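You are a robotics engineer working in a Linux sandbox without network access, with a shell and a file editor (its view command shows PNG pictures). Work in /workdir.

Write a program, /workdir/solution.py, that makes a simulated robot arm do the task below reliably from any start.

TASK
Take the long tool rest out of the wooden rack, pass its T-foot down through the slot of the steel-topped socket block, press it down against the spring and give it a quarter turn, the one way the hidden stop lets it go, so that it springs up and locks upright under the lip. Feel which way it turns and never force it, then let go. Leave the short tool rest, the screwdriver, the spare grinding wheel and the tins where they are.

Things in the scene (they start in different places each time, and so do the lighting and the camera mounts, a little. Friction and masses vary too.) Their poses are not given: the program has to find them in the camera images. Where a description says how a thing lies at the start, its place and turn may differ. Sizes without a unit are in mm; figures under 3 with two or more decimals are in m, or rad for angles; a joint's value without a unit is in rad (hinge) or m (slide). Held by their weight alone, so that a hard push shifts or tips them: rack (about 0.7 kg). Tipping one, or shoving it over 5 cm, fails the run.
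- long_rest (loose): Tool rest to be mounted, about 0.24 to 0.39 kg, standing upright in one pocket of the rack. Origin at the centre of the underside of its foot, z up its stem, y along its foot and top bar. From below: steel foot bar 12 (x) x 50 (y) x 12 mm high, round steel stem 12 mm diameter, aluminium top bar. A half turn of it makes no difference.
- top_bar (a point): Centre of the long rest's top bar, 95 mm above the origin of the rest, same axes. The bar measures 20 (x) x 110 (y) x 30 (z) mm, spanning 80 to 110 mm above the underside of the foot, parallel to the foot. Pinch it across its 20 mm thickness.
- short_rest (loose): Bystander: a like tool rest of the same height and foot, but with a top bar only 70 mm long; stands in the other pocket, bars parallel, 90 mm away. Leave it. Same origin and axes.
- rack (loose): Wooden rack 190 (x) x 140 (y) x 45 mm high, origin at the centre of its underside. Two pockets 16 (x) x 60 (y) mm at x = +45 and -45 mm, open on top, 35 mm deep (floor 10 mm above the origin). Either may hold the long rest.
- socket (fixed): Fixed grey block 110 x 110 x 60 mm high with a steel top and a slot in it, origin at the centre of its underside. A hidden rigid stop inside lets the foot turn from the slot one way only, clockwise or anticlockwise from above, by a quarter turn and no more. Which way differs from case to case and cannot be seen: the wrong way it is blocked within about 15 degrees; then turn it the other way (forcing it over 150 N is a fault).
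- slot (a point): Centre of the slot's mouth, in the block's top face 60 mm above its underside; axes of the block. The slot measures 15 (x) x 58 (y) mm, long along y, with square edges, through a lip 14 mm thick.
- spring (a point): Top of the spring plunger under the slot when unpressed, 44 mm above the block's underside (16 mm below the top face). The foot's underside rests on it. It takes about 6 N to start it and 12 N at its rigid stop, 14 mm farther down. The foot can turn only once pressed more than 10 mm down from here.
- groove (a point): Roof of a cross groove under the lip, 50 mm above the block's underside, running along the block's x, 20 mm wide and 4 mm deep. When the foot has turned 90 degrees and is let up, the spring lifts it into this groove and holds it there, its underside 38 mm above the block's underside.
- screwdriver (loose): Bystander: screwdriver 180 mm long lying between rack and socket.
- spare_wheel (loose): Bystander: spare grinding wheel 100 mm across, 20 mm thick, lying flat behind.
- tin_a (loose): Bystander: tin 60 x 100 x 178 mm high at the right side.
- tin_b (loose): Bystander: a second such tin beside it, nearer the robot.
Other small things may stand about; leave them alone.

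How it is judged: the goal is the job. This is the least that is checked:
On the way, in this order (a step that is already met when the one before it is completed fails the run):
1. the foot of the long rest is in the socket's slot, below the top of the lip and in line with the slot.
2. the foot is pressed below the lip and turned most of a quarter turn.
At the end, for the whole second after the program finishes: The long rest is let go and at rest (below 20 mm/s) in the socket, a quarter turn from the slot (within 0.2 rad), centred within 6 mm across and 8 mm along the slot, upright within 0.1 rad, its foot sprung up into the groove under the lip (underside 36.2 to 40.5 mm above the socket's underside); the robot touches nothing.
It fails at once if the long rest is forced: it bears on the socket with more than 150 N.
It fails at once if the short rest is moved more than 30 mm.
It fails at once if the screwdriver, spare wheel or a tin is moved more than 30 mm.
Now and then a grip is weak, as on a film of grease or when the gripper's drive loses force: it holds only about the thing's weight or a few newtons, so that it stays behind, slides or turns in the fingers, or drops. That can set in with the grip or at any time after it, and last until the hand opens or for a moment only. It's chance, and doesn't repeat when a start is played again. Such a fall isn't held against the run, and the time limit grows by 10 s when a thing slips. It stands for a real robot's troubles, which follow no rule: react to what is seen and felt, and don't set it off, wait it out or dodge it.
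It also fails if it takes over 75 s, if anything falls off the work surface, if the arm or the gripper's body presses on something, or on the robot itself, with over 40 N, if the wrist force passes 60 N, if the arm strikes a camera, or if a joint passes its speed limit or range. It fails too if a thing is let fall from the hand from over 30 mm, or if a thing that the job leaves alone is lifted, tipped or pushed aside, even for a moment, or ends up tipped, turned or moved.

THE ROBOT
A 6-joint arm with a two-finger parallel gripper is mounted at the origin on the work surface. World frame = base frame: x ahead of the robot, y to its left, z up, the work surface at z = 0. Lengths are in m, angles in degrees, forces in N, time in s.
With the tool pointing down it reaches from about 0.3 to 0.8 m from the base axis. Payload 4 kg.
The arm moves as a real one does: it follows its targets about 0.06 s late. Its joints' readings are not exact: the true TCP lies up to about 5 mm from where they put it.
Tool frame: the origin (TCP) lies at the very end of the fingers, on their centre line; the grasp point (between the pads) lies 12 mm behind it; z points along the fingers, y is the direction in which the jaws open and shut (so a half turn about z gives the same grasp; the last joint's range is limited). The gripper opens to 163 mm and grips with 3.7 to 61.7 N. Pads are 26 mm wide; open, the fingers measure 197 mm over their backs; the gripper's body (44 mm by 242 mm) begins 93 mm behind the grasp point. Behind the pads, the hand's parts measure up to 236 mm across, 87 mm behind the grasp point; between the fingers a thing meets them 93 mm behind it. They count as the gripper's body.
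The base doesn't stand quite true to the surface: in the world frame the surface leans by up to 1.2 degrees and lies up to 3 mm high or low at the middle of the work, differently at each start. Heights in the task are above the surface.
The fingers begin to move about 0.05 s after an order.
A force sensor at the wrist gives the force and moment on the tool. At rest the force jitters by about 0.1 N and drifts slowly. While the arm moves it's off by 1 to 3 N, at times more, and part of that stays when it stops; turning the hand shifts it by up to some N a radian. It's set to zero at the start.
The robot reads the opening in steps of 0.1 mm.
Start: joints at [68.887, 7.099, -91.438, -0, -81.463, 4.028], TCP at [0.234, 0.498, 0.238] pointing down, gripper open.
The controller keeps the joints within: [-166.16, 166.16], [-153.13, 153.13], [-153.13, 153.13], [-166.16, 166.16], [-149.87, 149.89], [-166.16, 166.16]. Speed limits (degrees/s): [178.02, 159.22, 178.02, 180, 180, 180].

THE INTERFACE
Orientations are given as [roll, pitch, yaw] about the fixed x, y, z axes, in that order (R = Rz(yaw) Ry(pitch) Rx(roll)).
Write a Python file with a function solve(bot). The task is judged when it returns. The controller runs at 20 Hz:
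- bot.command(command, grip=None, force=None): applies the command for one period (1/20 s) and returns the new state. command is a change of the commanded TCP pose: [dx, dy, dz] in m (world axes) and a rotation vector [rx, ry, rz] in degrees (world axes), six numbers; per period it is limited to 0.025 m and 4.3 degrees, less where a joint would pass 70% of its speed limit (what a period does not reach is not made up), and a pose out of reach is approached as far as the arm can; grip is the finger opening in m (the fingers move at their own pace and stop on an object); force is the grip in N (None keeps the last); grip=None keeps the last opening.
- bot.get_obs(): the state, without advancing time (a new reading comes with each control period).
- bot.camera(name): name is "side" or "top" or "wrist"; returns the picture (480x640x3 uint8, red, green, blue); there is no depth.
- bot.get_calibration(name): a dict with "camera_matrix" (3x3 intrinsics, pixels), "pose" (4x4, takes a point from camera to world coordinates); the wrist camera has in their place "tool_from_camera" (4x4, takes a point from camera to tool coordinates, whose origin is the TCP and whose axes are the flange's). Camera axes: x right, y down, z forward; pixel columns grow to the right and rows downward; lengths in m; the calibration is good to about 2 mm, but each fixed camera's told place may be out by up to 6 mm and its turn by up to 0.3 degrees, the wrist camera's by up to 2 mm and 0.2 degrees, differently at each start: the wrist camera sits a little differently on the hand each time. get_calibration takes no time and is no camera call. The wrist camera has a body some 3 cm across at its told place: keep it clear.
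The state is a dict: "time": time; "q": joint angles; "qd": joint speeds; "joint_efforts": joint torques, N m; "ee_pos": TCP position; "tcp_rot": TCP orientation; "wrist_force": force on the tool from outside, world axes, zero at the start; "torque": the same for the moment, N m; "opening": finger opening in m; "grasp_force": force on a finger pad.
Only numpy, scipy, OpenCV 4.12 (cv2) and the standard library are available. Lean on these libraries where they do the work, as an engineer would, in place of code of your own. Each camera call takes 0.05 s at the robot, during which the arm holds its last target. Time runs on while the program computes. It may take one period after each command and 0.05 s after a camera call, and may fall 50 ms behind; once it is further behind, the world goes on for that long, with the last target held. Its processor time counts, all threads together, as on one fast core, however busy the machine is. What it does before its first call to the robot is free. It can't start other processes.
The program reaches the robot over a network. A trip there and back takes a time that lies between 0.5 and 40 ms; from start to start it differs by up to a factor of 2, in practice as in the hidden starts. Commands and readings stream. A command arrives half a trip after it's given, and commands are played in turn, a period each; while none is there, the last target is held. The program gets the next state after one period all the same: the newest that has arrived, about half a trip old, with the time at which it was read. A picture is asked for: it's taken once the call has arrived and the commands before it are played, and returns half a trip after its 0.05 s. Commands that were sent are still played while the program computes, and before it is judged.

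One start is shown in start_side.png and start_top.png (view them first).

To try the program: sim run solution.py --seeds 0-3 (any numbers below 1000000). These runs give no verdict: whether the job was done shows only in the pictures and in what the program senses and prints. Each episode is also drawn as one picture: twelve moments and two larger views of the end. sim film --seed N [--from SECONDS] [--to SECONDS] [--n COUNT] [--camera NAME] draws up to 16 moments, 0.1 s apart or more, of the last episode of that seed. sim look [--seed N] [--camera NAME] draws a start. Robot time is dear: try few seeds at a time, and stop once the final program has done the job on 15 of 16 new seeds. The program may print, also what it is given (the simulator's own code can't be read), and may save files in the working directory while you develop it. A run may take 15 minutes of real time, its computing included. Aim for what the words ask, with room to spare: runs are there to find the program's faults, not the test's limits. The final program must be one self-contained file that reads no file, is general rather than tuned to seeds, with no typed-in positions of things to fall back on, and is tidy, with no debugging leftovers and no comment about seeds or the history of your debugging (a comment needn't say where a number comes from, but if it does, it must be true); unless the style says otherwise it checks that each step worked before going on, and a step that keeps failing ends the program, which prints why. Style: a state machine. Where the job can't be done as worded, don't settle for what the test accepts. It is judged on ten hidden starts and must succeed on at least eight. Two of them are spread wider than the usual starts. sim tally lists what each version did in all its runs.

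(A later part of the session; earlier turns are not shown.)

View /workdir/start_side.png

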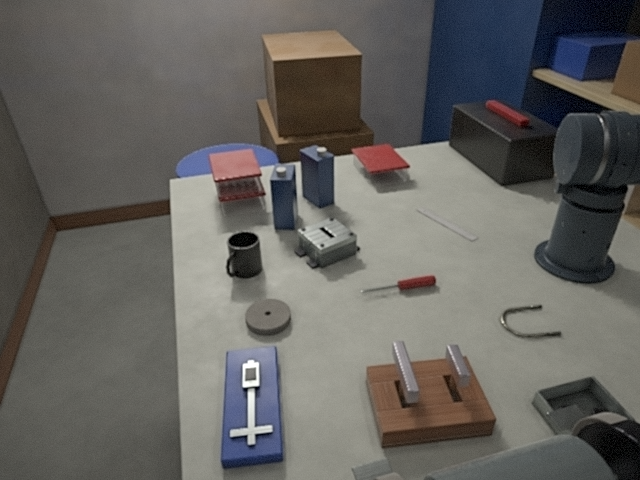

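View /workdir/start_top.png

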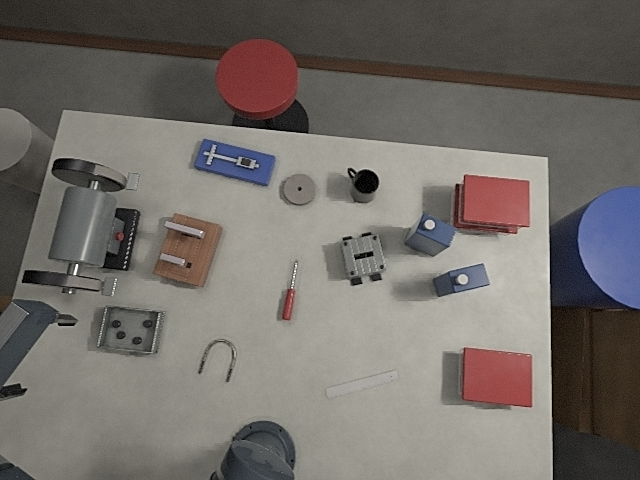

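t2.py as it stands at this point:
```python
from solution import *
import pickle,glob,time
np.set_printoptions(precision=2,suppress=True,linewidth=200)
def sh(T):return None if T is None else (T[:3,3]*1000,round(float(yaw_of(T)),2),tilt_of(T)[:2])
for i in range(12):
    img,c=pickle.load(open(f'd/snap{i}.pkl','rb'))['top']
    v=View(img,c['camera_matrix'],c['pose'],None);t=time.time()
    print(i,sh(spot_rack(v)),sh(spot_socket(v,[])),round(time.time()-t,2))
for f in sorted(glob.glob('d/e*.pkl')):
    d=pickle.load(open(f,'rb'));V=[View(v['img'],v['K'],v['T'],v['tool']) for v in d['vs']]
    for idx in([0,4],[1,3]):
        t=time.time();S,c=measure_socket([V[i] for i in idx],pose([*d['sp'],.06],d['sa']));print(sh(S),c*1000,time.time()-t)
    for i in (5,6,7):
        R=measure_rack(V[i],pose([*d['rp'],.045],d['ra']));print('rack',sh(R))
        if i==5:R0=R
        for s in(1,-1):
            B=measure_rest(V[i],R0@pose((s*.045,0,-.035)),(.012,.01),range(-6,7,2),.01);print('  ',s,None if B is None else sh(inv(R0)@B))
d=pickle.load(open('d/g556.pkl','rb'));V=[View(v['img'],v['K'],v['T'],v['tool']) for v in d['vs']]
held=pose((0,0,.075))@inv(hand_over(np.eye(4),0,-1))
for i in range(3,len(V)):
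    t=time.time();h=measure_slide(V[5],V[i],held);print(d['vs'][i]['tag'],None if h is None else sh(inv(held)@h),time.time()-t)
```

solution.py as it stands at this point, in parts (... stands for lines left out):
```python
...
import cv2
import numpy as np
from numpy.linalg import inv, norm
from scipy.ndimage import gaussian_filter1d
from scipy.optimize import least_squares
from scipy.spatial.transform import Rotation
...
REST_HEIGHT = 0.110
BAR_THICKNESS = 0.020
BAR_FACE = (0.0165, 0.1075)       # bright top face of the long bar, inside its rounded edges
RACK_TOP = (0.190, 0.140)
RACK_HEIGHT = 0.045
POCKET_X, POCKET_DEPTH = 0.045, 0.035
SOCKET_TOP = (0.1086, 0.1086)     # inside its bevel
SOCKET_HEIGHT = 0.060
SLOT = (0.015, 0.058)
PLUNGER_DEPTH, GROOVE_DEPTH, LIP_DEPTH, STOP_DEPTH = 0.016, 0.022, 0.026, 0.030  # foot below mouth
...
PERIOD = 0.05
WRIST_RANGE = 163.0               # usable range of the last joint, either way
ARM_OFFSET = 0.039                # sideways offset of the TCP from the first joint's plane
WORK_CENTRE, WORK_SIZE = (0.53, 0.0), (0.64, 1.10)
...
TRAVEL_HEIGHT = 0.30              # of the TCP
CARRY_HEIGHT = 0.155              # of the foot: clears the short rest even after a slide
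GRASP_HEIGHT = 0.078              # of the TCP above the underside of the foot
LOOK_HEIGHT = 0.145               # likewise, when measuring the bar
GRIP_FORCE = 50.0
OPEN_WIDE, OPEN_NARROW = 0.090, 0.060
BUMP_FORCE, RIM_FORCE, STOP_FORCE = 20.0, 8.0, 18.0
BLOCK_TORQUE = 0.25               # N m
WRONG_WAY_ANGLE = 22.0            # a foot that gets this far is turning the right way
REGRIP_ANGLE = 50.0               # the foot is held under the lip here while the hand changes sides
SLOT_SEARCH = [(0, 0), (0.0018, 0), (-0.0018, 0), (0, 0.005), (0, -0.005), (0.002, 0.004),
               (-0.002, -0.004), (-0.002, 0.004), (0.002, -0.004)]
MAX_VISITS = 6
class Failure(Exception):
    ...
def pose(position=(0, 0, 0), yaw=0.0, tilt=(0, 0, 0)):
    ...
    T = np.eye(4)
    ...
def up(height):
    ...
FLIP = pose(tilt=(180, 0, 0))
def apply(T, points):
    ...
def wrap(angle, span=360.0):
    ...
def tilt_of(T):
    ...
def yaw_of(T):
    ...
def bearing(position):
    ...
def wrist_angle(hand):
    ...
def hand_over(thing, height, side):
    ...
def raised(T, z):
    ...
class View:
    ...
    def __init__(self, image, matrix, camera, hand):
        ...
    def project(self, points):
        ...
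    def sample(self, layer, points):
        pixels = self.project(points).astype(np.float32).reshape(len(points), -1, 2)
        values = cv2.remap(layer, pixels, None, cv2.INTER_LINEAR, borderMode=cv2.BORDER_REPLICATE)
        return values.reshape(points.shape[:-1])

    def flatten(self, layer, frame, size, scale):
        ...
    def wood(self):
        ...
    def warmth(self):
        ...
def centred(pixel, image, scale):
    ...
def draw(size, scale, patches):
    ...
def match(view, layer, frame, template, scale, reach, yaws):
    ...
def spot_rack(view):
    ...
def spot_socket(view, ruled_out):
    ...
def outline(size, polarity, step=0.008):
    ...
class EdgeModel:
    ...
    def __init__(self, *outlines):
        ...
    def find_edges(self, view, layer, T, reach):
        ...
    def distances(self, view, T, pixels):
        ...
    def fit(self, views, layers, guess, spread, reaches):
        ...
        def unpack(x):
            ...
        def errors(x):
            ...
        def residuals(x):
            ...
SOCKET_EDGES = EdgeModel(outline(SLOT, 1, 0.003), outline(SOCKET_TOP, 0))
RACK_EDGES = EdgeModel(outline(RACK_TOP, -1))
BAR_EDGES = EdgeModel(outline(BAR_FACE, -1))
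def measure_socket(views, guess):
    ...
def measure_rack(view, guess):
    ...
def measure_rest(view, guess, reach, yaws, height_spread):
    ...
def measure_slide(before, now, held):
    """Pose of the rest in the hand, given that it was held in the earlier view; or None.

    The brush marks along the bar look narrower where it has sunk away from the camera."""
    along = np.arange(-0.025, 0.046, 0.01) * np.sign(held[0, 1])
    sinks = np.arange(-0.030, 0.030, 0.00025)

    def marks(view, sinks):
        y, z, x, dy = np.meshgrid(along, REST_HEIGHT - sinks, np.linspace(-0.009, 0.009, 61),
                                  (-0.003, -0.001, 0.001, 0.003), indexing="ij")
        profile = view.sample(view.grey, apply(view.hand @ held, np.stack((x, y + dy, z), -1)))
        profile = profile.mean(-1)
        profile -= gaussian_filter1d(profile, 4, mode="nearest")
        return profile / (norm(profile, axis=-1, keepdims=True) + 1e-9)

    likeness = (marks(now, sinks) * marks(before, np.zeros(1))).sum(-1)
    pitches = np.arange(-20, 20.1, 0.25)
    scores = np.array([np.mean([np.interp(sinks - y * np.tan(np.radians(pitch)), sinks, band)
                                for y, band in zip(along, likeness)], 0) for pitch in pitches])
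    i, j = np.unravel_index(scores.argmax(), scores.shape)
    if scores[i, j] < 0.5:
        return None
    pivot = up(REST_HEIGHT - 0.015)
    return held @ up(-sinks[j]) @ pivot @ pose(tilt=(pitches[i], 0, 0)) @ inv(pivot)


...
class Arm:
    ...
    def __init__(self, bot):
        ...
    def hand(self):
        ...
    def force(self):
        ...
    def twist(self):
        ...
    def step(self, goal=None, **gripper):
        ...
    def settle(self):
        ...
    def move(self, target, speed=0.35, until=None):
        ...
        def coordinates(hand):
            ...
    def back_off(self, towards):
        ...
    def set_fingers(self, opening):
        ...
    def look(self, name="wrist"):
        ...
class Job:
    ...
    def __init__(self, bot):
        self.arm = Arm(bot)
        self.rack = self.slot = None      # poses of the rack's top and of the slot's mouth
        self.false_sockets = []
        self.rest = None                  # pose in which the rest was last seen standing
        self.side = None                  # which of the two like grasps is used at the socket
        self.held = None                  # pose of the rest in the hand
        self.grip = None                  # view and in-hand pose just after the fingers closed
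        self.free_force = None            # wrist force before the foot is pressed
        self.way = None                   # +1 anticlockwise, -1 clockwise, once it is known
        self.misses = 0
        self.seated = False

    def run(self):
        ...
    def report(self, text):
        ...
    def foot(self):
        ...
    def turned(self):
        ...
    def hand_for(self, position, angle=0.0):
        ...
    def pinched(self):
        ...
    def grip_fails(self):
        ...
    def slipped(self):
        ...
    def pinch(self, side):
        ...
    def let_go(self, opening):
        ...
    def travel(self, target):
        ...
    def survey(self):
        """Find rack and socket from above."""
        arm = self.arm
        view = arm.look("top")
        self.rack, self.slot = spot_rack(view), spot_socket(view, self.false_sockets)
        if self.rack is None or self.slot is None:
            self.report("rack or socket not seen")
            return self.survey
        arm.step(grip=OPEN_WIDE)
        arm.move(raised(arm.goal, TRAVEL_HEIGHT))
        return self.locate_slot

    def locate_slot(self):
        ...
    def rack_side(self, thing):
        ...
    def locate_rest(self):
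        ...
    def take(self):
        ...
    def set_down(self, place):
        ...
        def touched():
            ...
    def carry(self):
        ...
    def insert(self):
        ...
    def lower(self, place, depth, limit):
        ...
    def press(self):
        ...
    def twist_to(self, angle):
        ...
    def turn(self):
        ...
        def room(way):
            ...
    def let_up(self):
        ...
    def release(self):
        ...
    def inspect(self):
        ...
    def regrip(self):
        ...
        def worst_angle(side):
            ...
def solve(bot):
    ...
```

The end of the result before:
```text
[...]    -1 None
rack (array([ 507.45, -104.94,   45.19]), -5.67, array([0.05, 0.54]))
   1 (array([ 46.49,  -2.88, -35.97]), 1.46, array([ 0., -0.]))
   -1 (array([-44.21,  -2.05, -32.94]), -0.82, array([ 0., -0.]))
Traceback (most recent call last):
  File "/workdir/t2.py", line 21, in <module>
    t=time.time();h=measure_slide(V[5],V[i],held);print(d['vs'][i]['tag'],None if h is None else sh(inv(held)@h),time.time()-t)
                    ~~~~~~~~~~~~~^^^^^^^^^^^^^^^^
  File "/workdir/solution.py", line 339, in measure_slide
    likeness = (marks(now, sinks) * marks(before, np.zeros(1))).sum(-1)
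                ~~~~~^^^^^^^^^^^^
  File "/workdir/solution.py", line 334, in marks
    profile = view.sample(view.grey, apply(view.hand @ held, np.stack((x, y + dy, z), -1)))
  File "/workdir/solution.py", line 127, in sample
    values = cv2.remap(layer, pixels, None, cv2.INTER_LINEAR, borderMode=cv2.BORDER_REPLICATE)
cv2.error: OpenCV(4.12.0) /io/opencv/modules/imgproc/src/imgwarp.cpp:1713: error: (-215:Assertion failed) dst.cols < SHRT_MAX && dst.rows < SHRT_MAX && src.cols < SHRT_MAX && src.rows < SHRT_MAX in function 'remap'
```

```bash
cd /workdir; sed -i 's/\.reshape(len(points), -1, 2)/.reshape(-1, points.shape[-2], 2)/' solution.py
python3 - <<'E'
s=open('solution.py').read()
s=s.replace("""        y, z, x, dy = np.meshgrid(along, REST_HEIGHT - sinks, np.linspace(-0.009, 0.009, 61),
                                  (-0.003, -0.001, 0.001, 0.003), indexing="ij")""","""        y, z, dy, x = np.meshgrid(along, REST_HEIGHT - sinks, (-0.002, 0, 0.002),
                                  np.linspace(-0.009, 0.009, 61), indexing="ij")""").replace("profile = profile.mean(-1)","profile = profile.mean(2)").replace("sinks = np.arange(-0.030, 0.030, 0.00025)","sinks = np.arange(-0.035, 0.030, 0.0004)")
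s=s.replace("view = arm.look(\"top\")\n","view = self.overview = arm.look(\"top\")\n").replace("        self.misses = 0\n","        self.misses = 0\n        self.overview = None\n")
open('solution.py','w').write(s)
E
python3 t2.py | tail -9
cat > dev_tail.py <<'E'

import pickle, os
_solve = solve
class Rec:
    def __init__(s, bot): s.bot=bot; s.log=[]; s.pics=[]; s.job=None; s.state=''
    def command(s, c, grip=None, force=None):
        if FAULT: grip,force=FAULT(s,grip,force)
        o=s.bot.command(c,grip=grip,force=force); s.log.append(dict(o,goal=s.job.arm.goal,st=s.state)); return o
    def __getattr__(s,n): return getattr(s.bot,n)
FAULT=None
def solve(bot):
    r=Rec(bot); job=r.job=Job(r); views=[]
    look=job.arm.look
    def lk(*a):
        v=look(*a); views.append((r.state,job.arm.state['time'],v.image,v.matrix,v.camera,v.hand)); return v
    job.arm.look=lk
    trail=[]
    for n in [n for n,f in vars(Job).items() if n in STATES]:
        def mk(n,f):
            def g():
                r.state=n; r.t0=job.arm.state['time']; trail.append(f"{n}@{r.t0:.1f}"); return f()
            g.__name__=n; return g
        setattr(job,n,mk(n,getattr(job,n)))
    try: job.run()
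    except Failure as f: job.report(f'giving up: {f}')
    finally:
        k=f"{job.slot[0,3]*1000:.0f}_{job.slot[1,3]*1000:.0f}"
        print(k,' '.join(trail))
        pickle.dump(dict(log=r.log,views=views,slot=job.slot,rack=job.rack,held=job.held,cam=job.arm.camera_error),open(f'/workdir/d/r{k}.pkl','wb'))
STATES='survey locate_slot locate_rest take carry insert press turn let_up release inspect regrip search pick_up stand_up recover'.split()
E
cat solution.py dev_tail.py > dev.py; sim run dev.py --seeds 3-4
```

```text
b None 0.04710721969604492
pre None 0.023127317428588867
g (array([ 0. ,  0. , -0.2]), 0.0, array([0., 0.])) 0.025748252868652344
h (array([0. , 0. , 0.2]), 0.0, array([0., 0.])) 0.023548126220703125
h (array([0.  , 2.9 , 1.44]), 0.0, array([1.75, 0.  ])) 0.023691415786743164
p (array([-0.  ,  4.56,  2.31]), 0.0, array([2.75, 0.  ])) 0.024465322494506836
p (array([0.  , 3.32, 1.86]), -0.0, array([ 2., -0.])) 0.022676467895507812
t (array([-0.  ,  0.83,  1.8 ]), 0.0, array([0.5, 0. ])) 0.023167848587036133
t (array([ 0.  , -5.8 ,  5.58]), 0.0, array([-3.5, -0. ])) 0.02385687828063965
seed 3: ran (26.76 s, 0.37 s of it while the program computed)
  peaks (forces smoothed over 0.04 s; joint_speed as a share of its limit): {'wrist_N': 5.27, 'joint_speed': 0.5}
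  printed:
     10.1 s: the long bar was not found in the rack
     12.4 s: the long bar was not found in the rack
     19.7 s: the rest slid -1 mm and swung 1 degrees in the fingers
     20.7 s: the rest slid -1 mm and swung 1 degrees in the fingers
     22.7 s: the rest slid -1 mm and swung 1 degrees in the fingers
     24.2 s: the bar was not found above the socket
     24.5 s: the bar was not found above the socket
     24.7 s: the bar was not found above the socket
     24.9 s: the bar was not found above the socket
     25.1 s: the bar was not found above the socket
     25.3 s: the bar was not found above the socket
     25.3 s: giving up: step 'inspect' keeps failing
    556_-153 survey@0.0 locate_slot@0.7 locate_rest@7.1 locate_rest@10.1 locate_rest@12.5 take@14.7 carry@18.4 insert@19.7 release@22.7 inspect@24.0 inspect@24.2 inspect@24.5 inspect@24.7 inspect@24.9 inspect@25.1
seed 4: ran (29.85 s, 0.51 s of it while the program computed)
  peaks (forces smoothed over 0.04 s; joint_speed as a share of its limit): {'wrist_N': 16.15, 'joint_speed': 0.42}
  printed:
     21.4 s: stop at -32.6
     22.6 s: it turns clockwise
     25.9 s: up at -23.9 angle -90.1
     27.4 s: the bar was not found above the socket
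     27.6 s: the bar was not found above the socket
     27.8 s: the bar was not found above the socket
     28.0 s: the bar was not found above the socket
     28.3 s: the bar was not found above the socket
     28.5 s: the bar was not found above the socket
     28.5 s: giving up: step 'inspect' keeps failing
    580_313 survey@0.0 locate_slot@0.7 locate_rest@7.2 take@10.6 carry@14.3 insert@16.4 press@19.4 turn@21.4 let_up@24.7 release@25.9 inspect@27.2 inspect@27.4 inspect@27.6 inspect@27.8 inspect@28.0 inspect@28.3
seed 3 drawn, picture: /workdir/pics/film_20_3.png
seed 4 drawn, picture: /workdir/pics/film_20_4.png
2 run
```

```bash
cd /workdir; cat > show.py <<'E'
import pickle,sys,cv2,numpy as np
im=[]
for a in sys.argv[1:]:
    f,idx=a.split(':');d=pickle.load(open(f'd/r{f}.pkl','rb'))
    print([(i,v[0]) for i,v in enumerate(d['views'])])
    for i in idx.split(','):
        v=d['views'][int(i)];x=v[2][...,::-1].copy();cv2.putText(x,f'{f} {i} {v[0]} {v[1]:.1f}',(5,20),0,.6,(0,255,255),2);im.append(x)
while len(im)%3:im.append(im[0]*0)
cv2.imwrite('m.png',np.vstack([np.hstack(im[i:i+3]) for i in range(0,len(im),3)]))
E
python3 show.py 556_-153:4,8,-1 580_313:4,-7,-1
```

View /workdir/m.png

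```text
[(0, 'survey'), (1, 'locate_slot'), (2, 'locate_slot'), (3, 'locate_rest'), (4, 'locate_rest'), (5, 'locate_rest'), (6, 'locate_rest'), (7, 'locate_rest'), (8, 'locate_rest'), (9, 'take'), (10, 'take'), (11, 'take'), (12, 'carry'), (13, 'insert'), (14, 'insert'), (15, 'inspect'), (16, 'inspect'), (17, 'inspect'), (18, 'inspect'), (19, 'inspect'), (20, 'inspect')]
[(0, 'survey'), (1, 'locate_slot'), (2, 'locate_slot'), (3, 'locate_rest'), (4, 'locate_rest'), (5, 'take'), (6, 'take'), (7, 'take'), (8, 'carry'), (9, 'insert'), (10, 'insert'), (11, 'press'), (12, 'let_up'), (13, 'inspect'), (14, 'inspect'), (15, 'inspect'), (16, 'inspect'), (17, 'inspect'), (18, 'inspect')]
```

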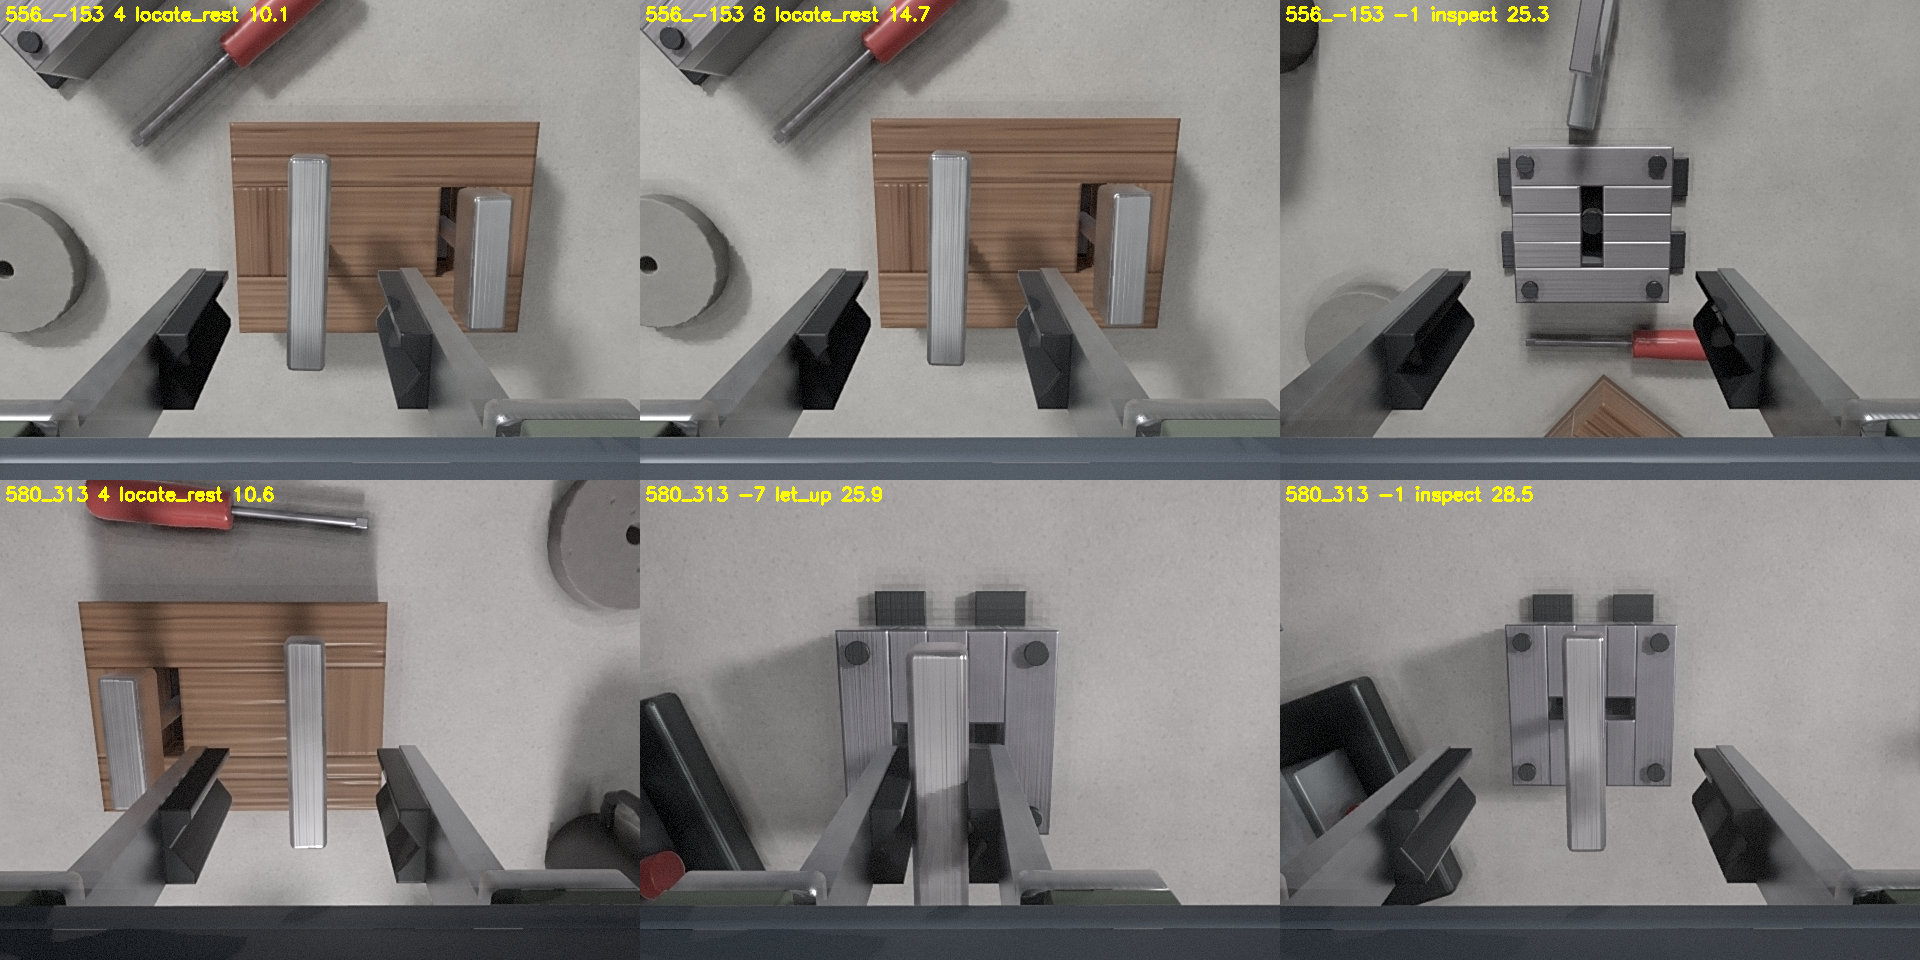

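```bash
cd /workdir; sim film --seed 3 --from 22.5 --to 25.2 --n 12 --camera wrist; sim film --seed 3 --from 22.5 --to 25.2 --n 12 --camera side; ls -t pics | head -3
```

```text
picture: /workdir/pics/part_0_3.png
picture: /workdir/pics/part_1_3.png
part_1_3.png
part_0_3.png
film_20_4.png
```

View /workdir/pics/part_0_3.png

View /workdir/pics/part_1_3.png

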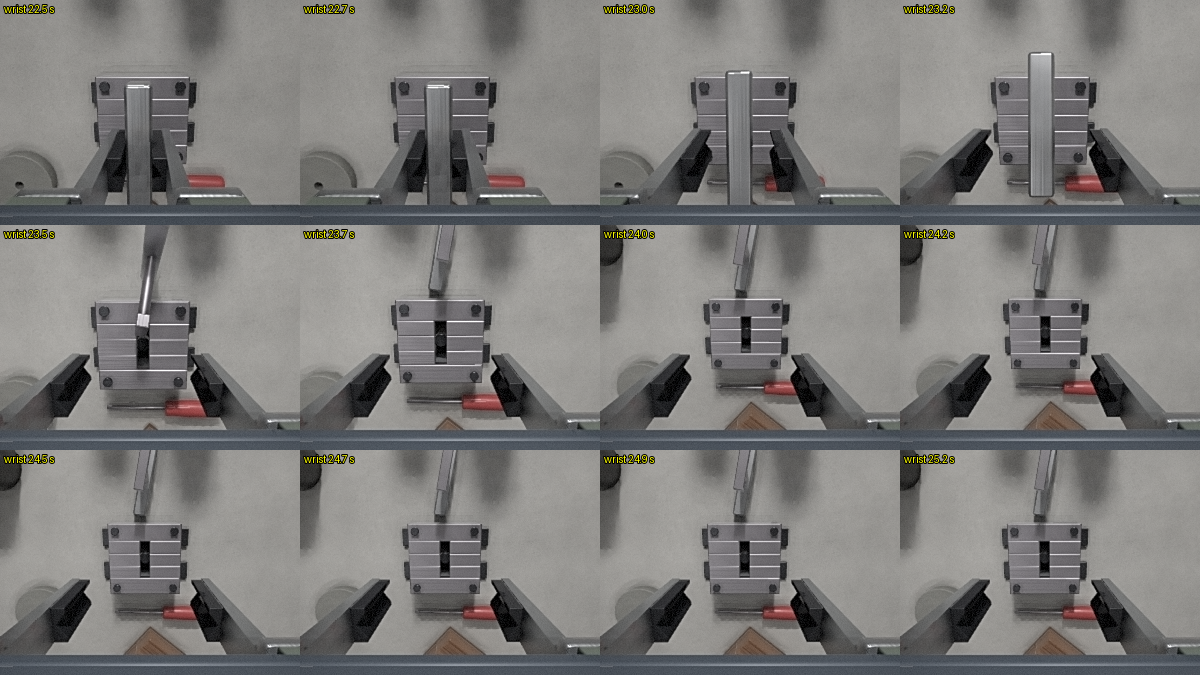

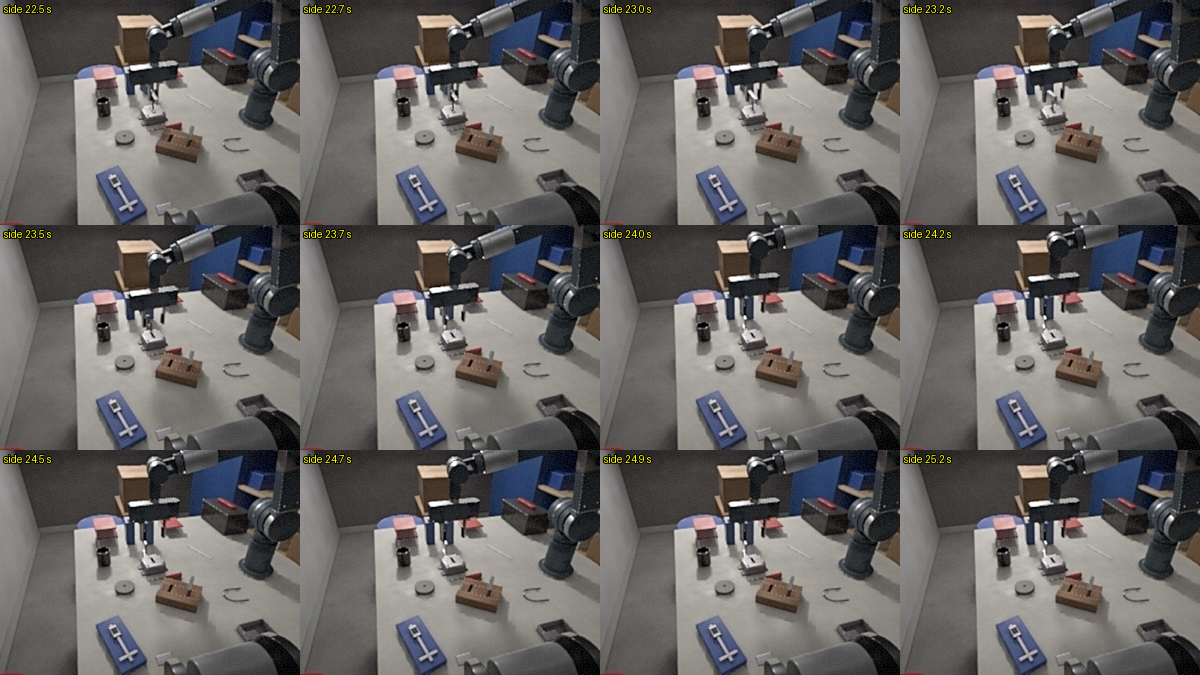

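```bash
cd /workdir; cat > t3.py <<'E'
from solution import *
import solution as s
import pickle,glob,time
np.set_printoptions(precision=1,suppress=True,linewidth=220)
def load(f):
    d=pickle.load(open(f'd/r{f}.pkl','rb'));return d,[View(*v[2:]) for v in d['views']]
def slide(before,now,held,half,sig,lo,n=81):
    along = np.arange(-0.025, 0.046, 0.01) * np.sign(held[0, 1])
    sinks = np.arange(-0.01, 0.010, 0.0002)
    def marks(view, sinks):
        y, z, dy, x = np.meshgrid(along, REST_HEIGHT - sinks, np.linspace(-.004,.004,7),np.linspace(-half,half, n), indexing="ij")
        p = view.sample(view.grey, apply(view.hand @ held, np.stack((x, y + dy, z), -1))).mean(2)
        dx=2*half/(n-1)
        p = gaussian_filter1d(p,lo/dx,mode='nearest')-gaussian_filter1d(p, sig/dx, mode="nearest")
        p*=np.hanning(n)**.3
        return p / (norm(p, axis=-1, keepdims=True) + 1e-9)
    likeness = (marks(now, sinks) * marks(before, np.zeros(1))).sum(-1)
    pitches = np.arange(-6, 6.1, 0.1)
    scores = np.array([np.mean([np.interp(sinks - y * np.tan(np.radians(pitch)), sinks, band) for y, band in zip(along, likeness)], 0) for pitch in pitches])
    i, j = np.unravel_index(scores.argmax(), scores.shape)
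    return sinks[j]*1000,pitches[i],scores[i,j]*10
if __name__=='__main__':
  sets=[]
  for f,r,idx in(('556_-153',9,range(10,15)),('580_313',5,range(6,13))):
    d,V=load(f);sets.append((V[r],[V[i] for i in idx]))
  d=pickle.load(open('d/g556.pkl','rb'));V=[View(v['img'],v['K'],v['T'],v['tool']) for v in d['vs']];sets.append((V[5],V[6:]))
  held=pose((0,0,.078))@inv(hand_over(np.eye(4),0,-1))
  for par in((.009,.0012,.0001),(.007,.0012,.0001),(.007,.0005,.0001),(.0075,.0004,.0002)):
    print(par);print(np.array([slide(a,b,held,*par) for a,bs in sets for b in bs]).T)
  for f,idx in(('556_-153',(4,6,8)),('580_313',(4,13))):
    d,V=load(f)
    for i in idx:
        v=V[i]
        g=v.hand@FLIP@pose((0,0,-LOOK_HEIGHT),90)
        if i==13:g=d['slot']@pose((0,0,-GROOVE_DEPTH),90)
        scale, (width, length) = 0.0006, BAR_FACE
        template = draw((width + 0.006, length + 0.006), scale,[((0, 0), (width + 0.004, length + 0.004), -1), ((0, 0), BAR_FACE, 1)])
        score, face = match(v, v.grey, g @ up(REST_HEIGHT), template, scale, (.012,.01), range(-6,7,2))
        face, _, support = BAR_EDGES.fit([v], [v.grey], face, (0.003, 0.003, 1e-5, 0, 0, 3, 0, 0),(0.004, 0.0025, 0.002))
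        px,real=BAR_EDGES.find_edges(v,v.grey,face,.004)
        print(f,i,round(score,2),support,(inv(g)@face)[:3,3]*1000,BAR_EDGES.distances(v,face,px))
E
python3 t3.py
```

```text
(0.009, 0.0012, 0.0001)
[[-0.2 -0.4 -1.4 -1.  -1.4  0.2  0.2 -0.2 -0.2  0.  -0.4 -1.2 -0.4 -1.2 -2.  -1.4  1.4 -6.6]
 [-0.   0.5  1.9  1.4  1.8  0.3 -0.  -0.5 -0.  -0.2 -0.  -0.5  0.5  1.8  1.9  1.3 -4.1 -6. ]
 [ 9.9  9.8  8.1  8.   8.  10.   9.9  8.9  8.9  8.9  8.8  3.5  9.8  8.3  8.4  8.4  7.2  6. ]]
(0.007, 0.0012, 0.0001)
[[-0.2 -0.4 -0.4  1.   1.   0.4  0.2 -0.2  0.   0.  -0.4 -8.8  0.   0.2 -1.  -1.2  4.2 -8.4]
 [-0.   0.4 -0.  -2.3 -1.8  0.3 -0.  -0.  -0.  -0.  -0.  -5.9  0.4 -0.4 -0.4  0.5 -6.  -6. ]
 [ 9.8  9.7  8.3  8.2  7.9  9.9  9.9  9.1  9.1  9.2  9.1  0.5  9.8  8.5  8.6  8.6  6.6  5.6]]
(0.007, 0.0005, 0.0001)
[[ -0.2  -0.4  -0.4   0.8   1.4   0.4   0.2   0.    0.    0.   -0.4 -10.    0.    0.   -1.4  -1.2   4.   -9.2]
 [  0.4   0.3  -0.   -2.3  -3.6   0.2  -0.   -0.   -0.    0.2   0.3  -0.    0.4  -0.   -0.    0.7  -6.   -4.6]
 [  9.7   9.7   8.    7.5   7.    9.9   9.9   9.3   9.4   9.4   9.4   1.6   9.8   8.5   8.4   8.4   6.1   5. ]]
(0.0075, 0.0004, 0.0002)
[[ -0.2  -0.4  -0.6   0.8   1.4   0.4   0.2   0.    0.    0.   -0.4 -10.    0.    0.   -1.4  -1.2   4.   -9. ]
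 [  0.4   0.3   0.5  -2.3  -3.6   0.3  -0.   -0.   -0.    0.2  -0.   -0.    0.3  -0.   -0.    0.7  -6.   -4.6]
 [  9.7   9.7   7.9   7.4   6.9   9.9   9.9   9.3   9.4   9.4   9.4   1.    9.8   8.5   8.5   8.5   6.2   4.8]]
556_-153 4 0.76 0.0 [ -0.7  -1.9 110. ] [ 0.9  0.9  0.9  0.4  0.4  0.4  0.4  0.4  0.4  0.4  0.4  0.4  2.   1.6  1.6  0.8  0.8  1.2 -3.7  0.8  1.3  1.3  1.3  0.9 -2.1 -2.1 -2.1  0.   7.5  7.5]
556_-153 6 0.76 0.6666666666666666 [ -1.2  -3.  110. ] [ 0.4  0.4  0.4  0.4  0.4  0.4  0.   0.4  0.4  0.4  0.4  0.4  2.   2.4  1.6  1.2  0.8  1.2 -2.9  2.1  1.7  1.7  1.7  1.3 -0.7 -0.7 -0.7  6.2  7.1  7.1]
556_-153 8 0.76 0.6666666666666666 [ -1.   -3.5 110. ] [0.4 0.4 0.4 0.4 0.4 0.  0.  0.  0.4 0.4 0.4 0.  2.8 2.4 2.4 1.6 1.2 1.7 2.1 1.7 2.1 1.7 1.7 1.3 0.  0.  0.  7.1 7.6 8. ]
580_313 4 0.58 0.0 [ -0.    3.2 110. ] [ 0.   0.   0.4  0.8  1.3  1.7  2.   2.4  2.8  3.2  3.2  3.5 -0.  -0.4 -0.   0.4  0.4  0.8  1.2  1.7  2.5  2.6  3.   3.5  6.3  6.3  6.6  0.4  0.  -0.4]
580_313 13 0.63 0.5 [ -0.7   0.2 110. ] [-3.9 -3.4 -3.4 -7.6 -2.5 -2.1 -1.6 -1.2 -0.4  0.   0.   0.4  3.1  3.5  4.   4.8 -0.8 -0.4 -0.4 -0.4 -0.  -0.  -0.  -0.   1.4  1.7  1.7  0.4  0.4  0.4]
```

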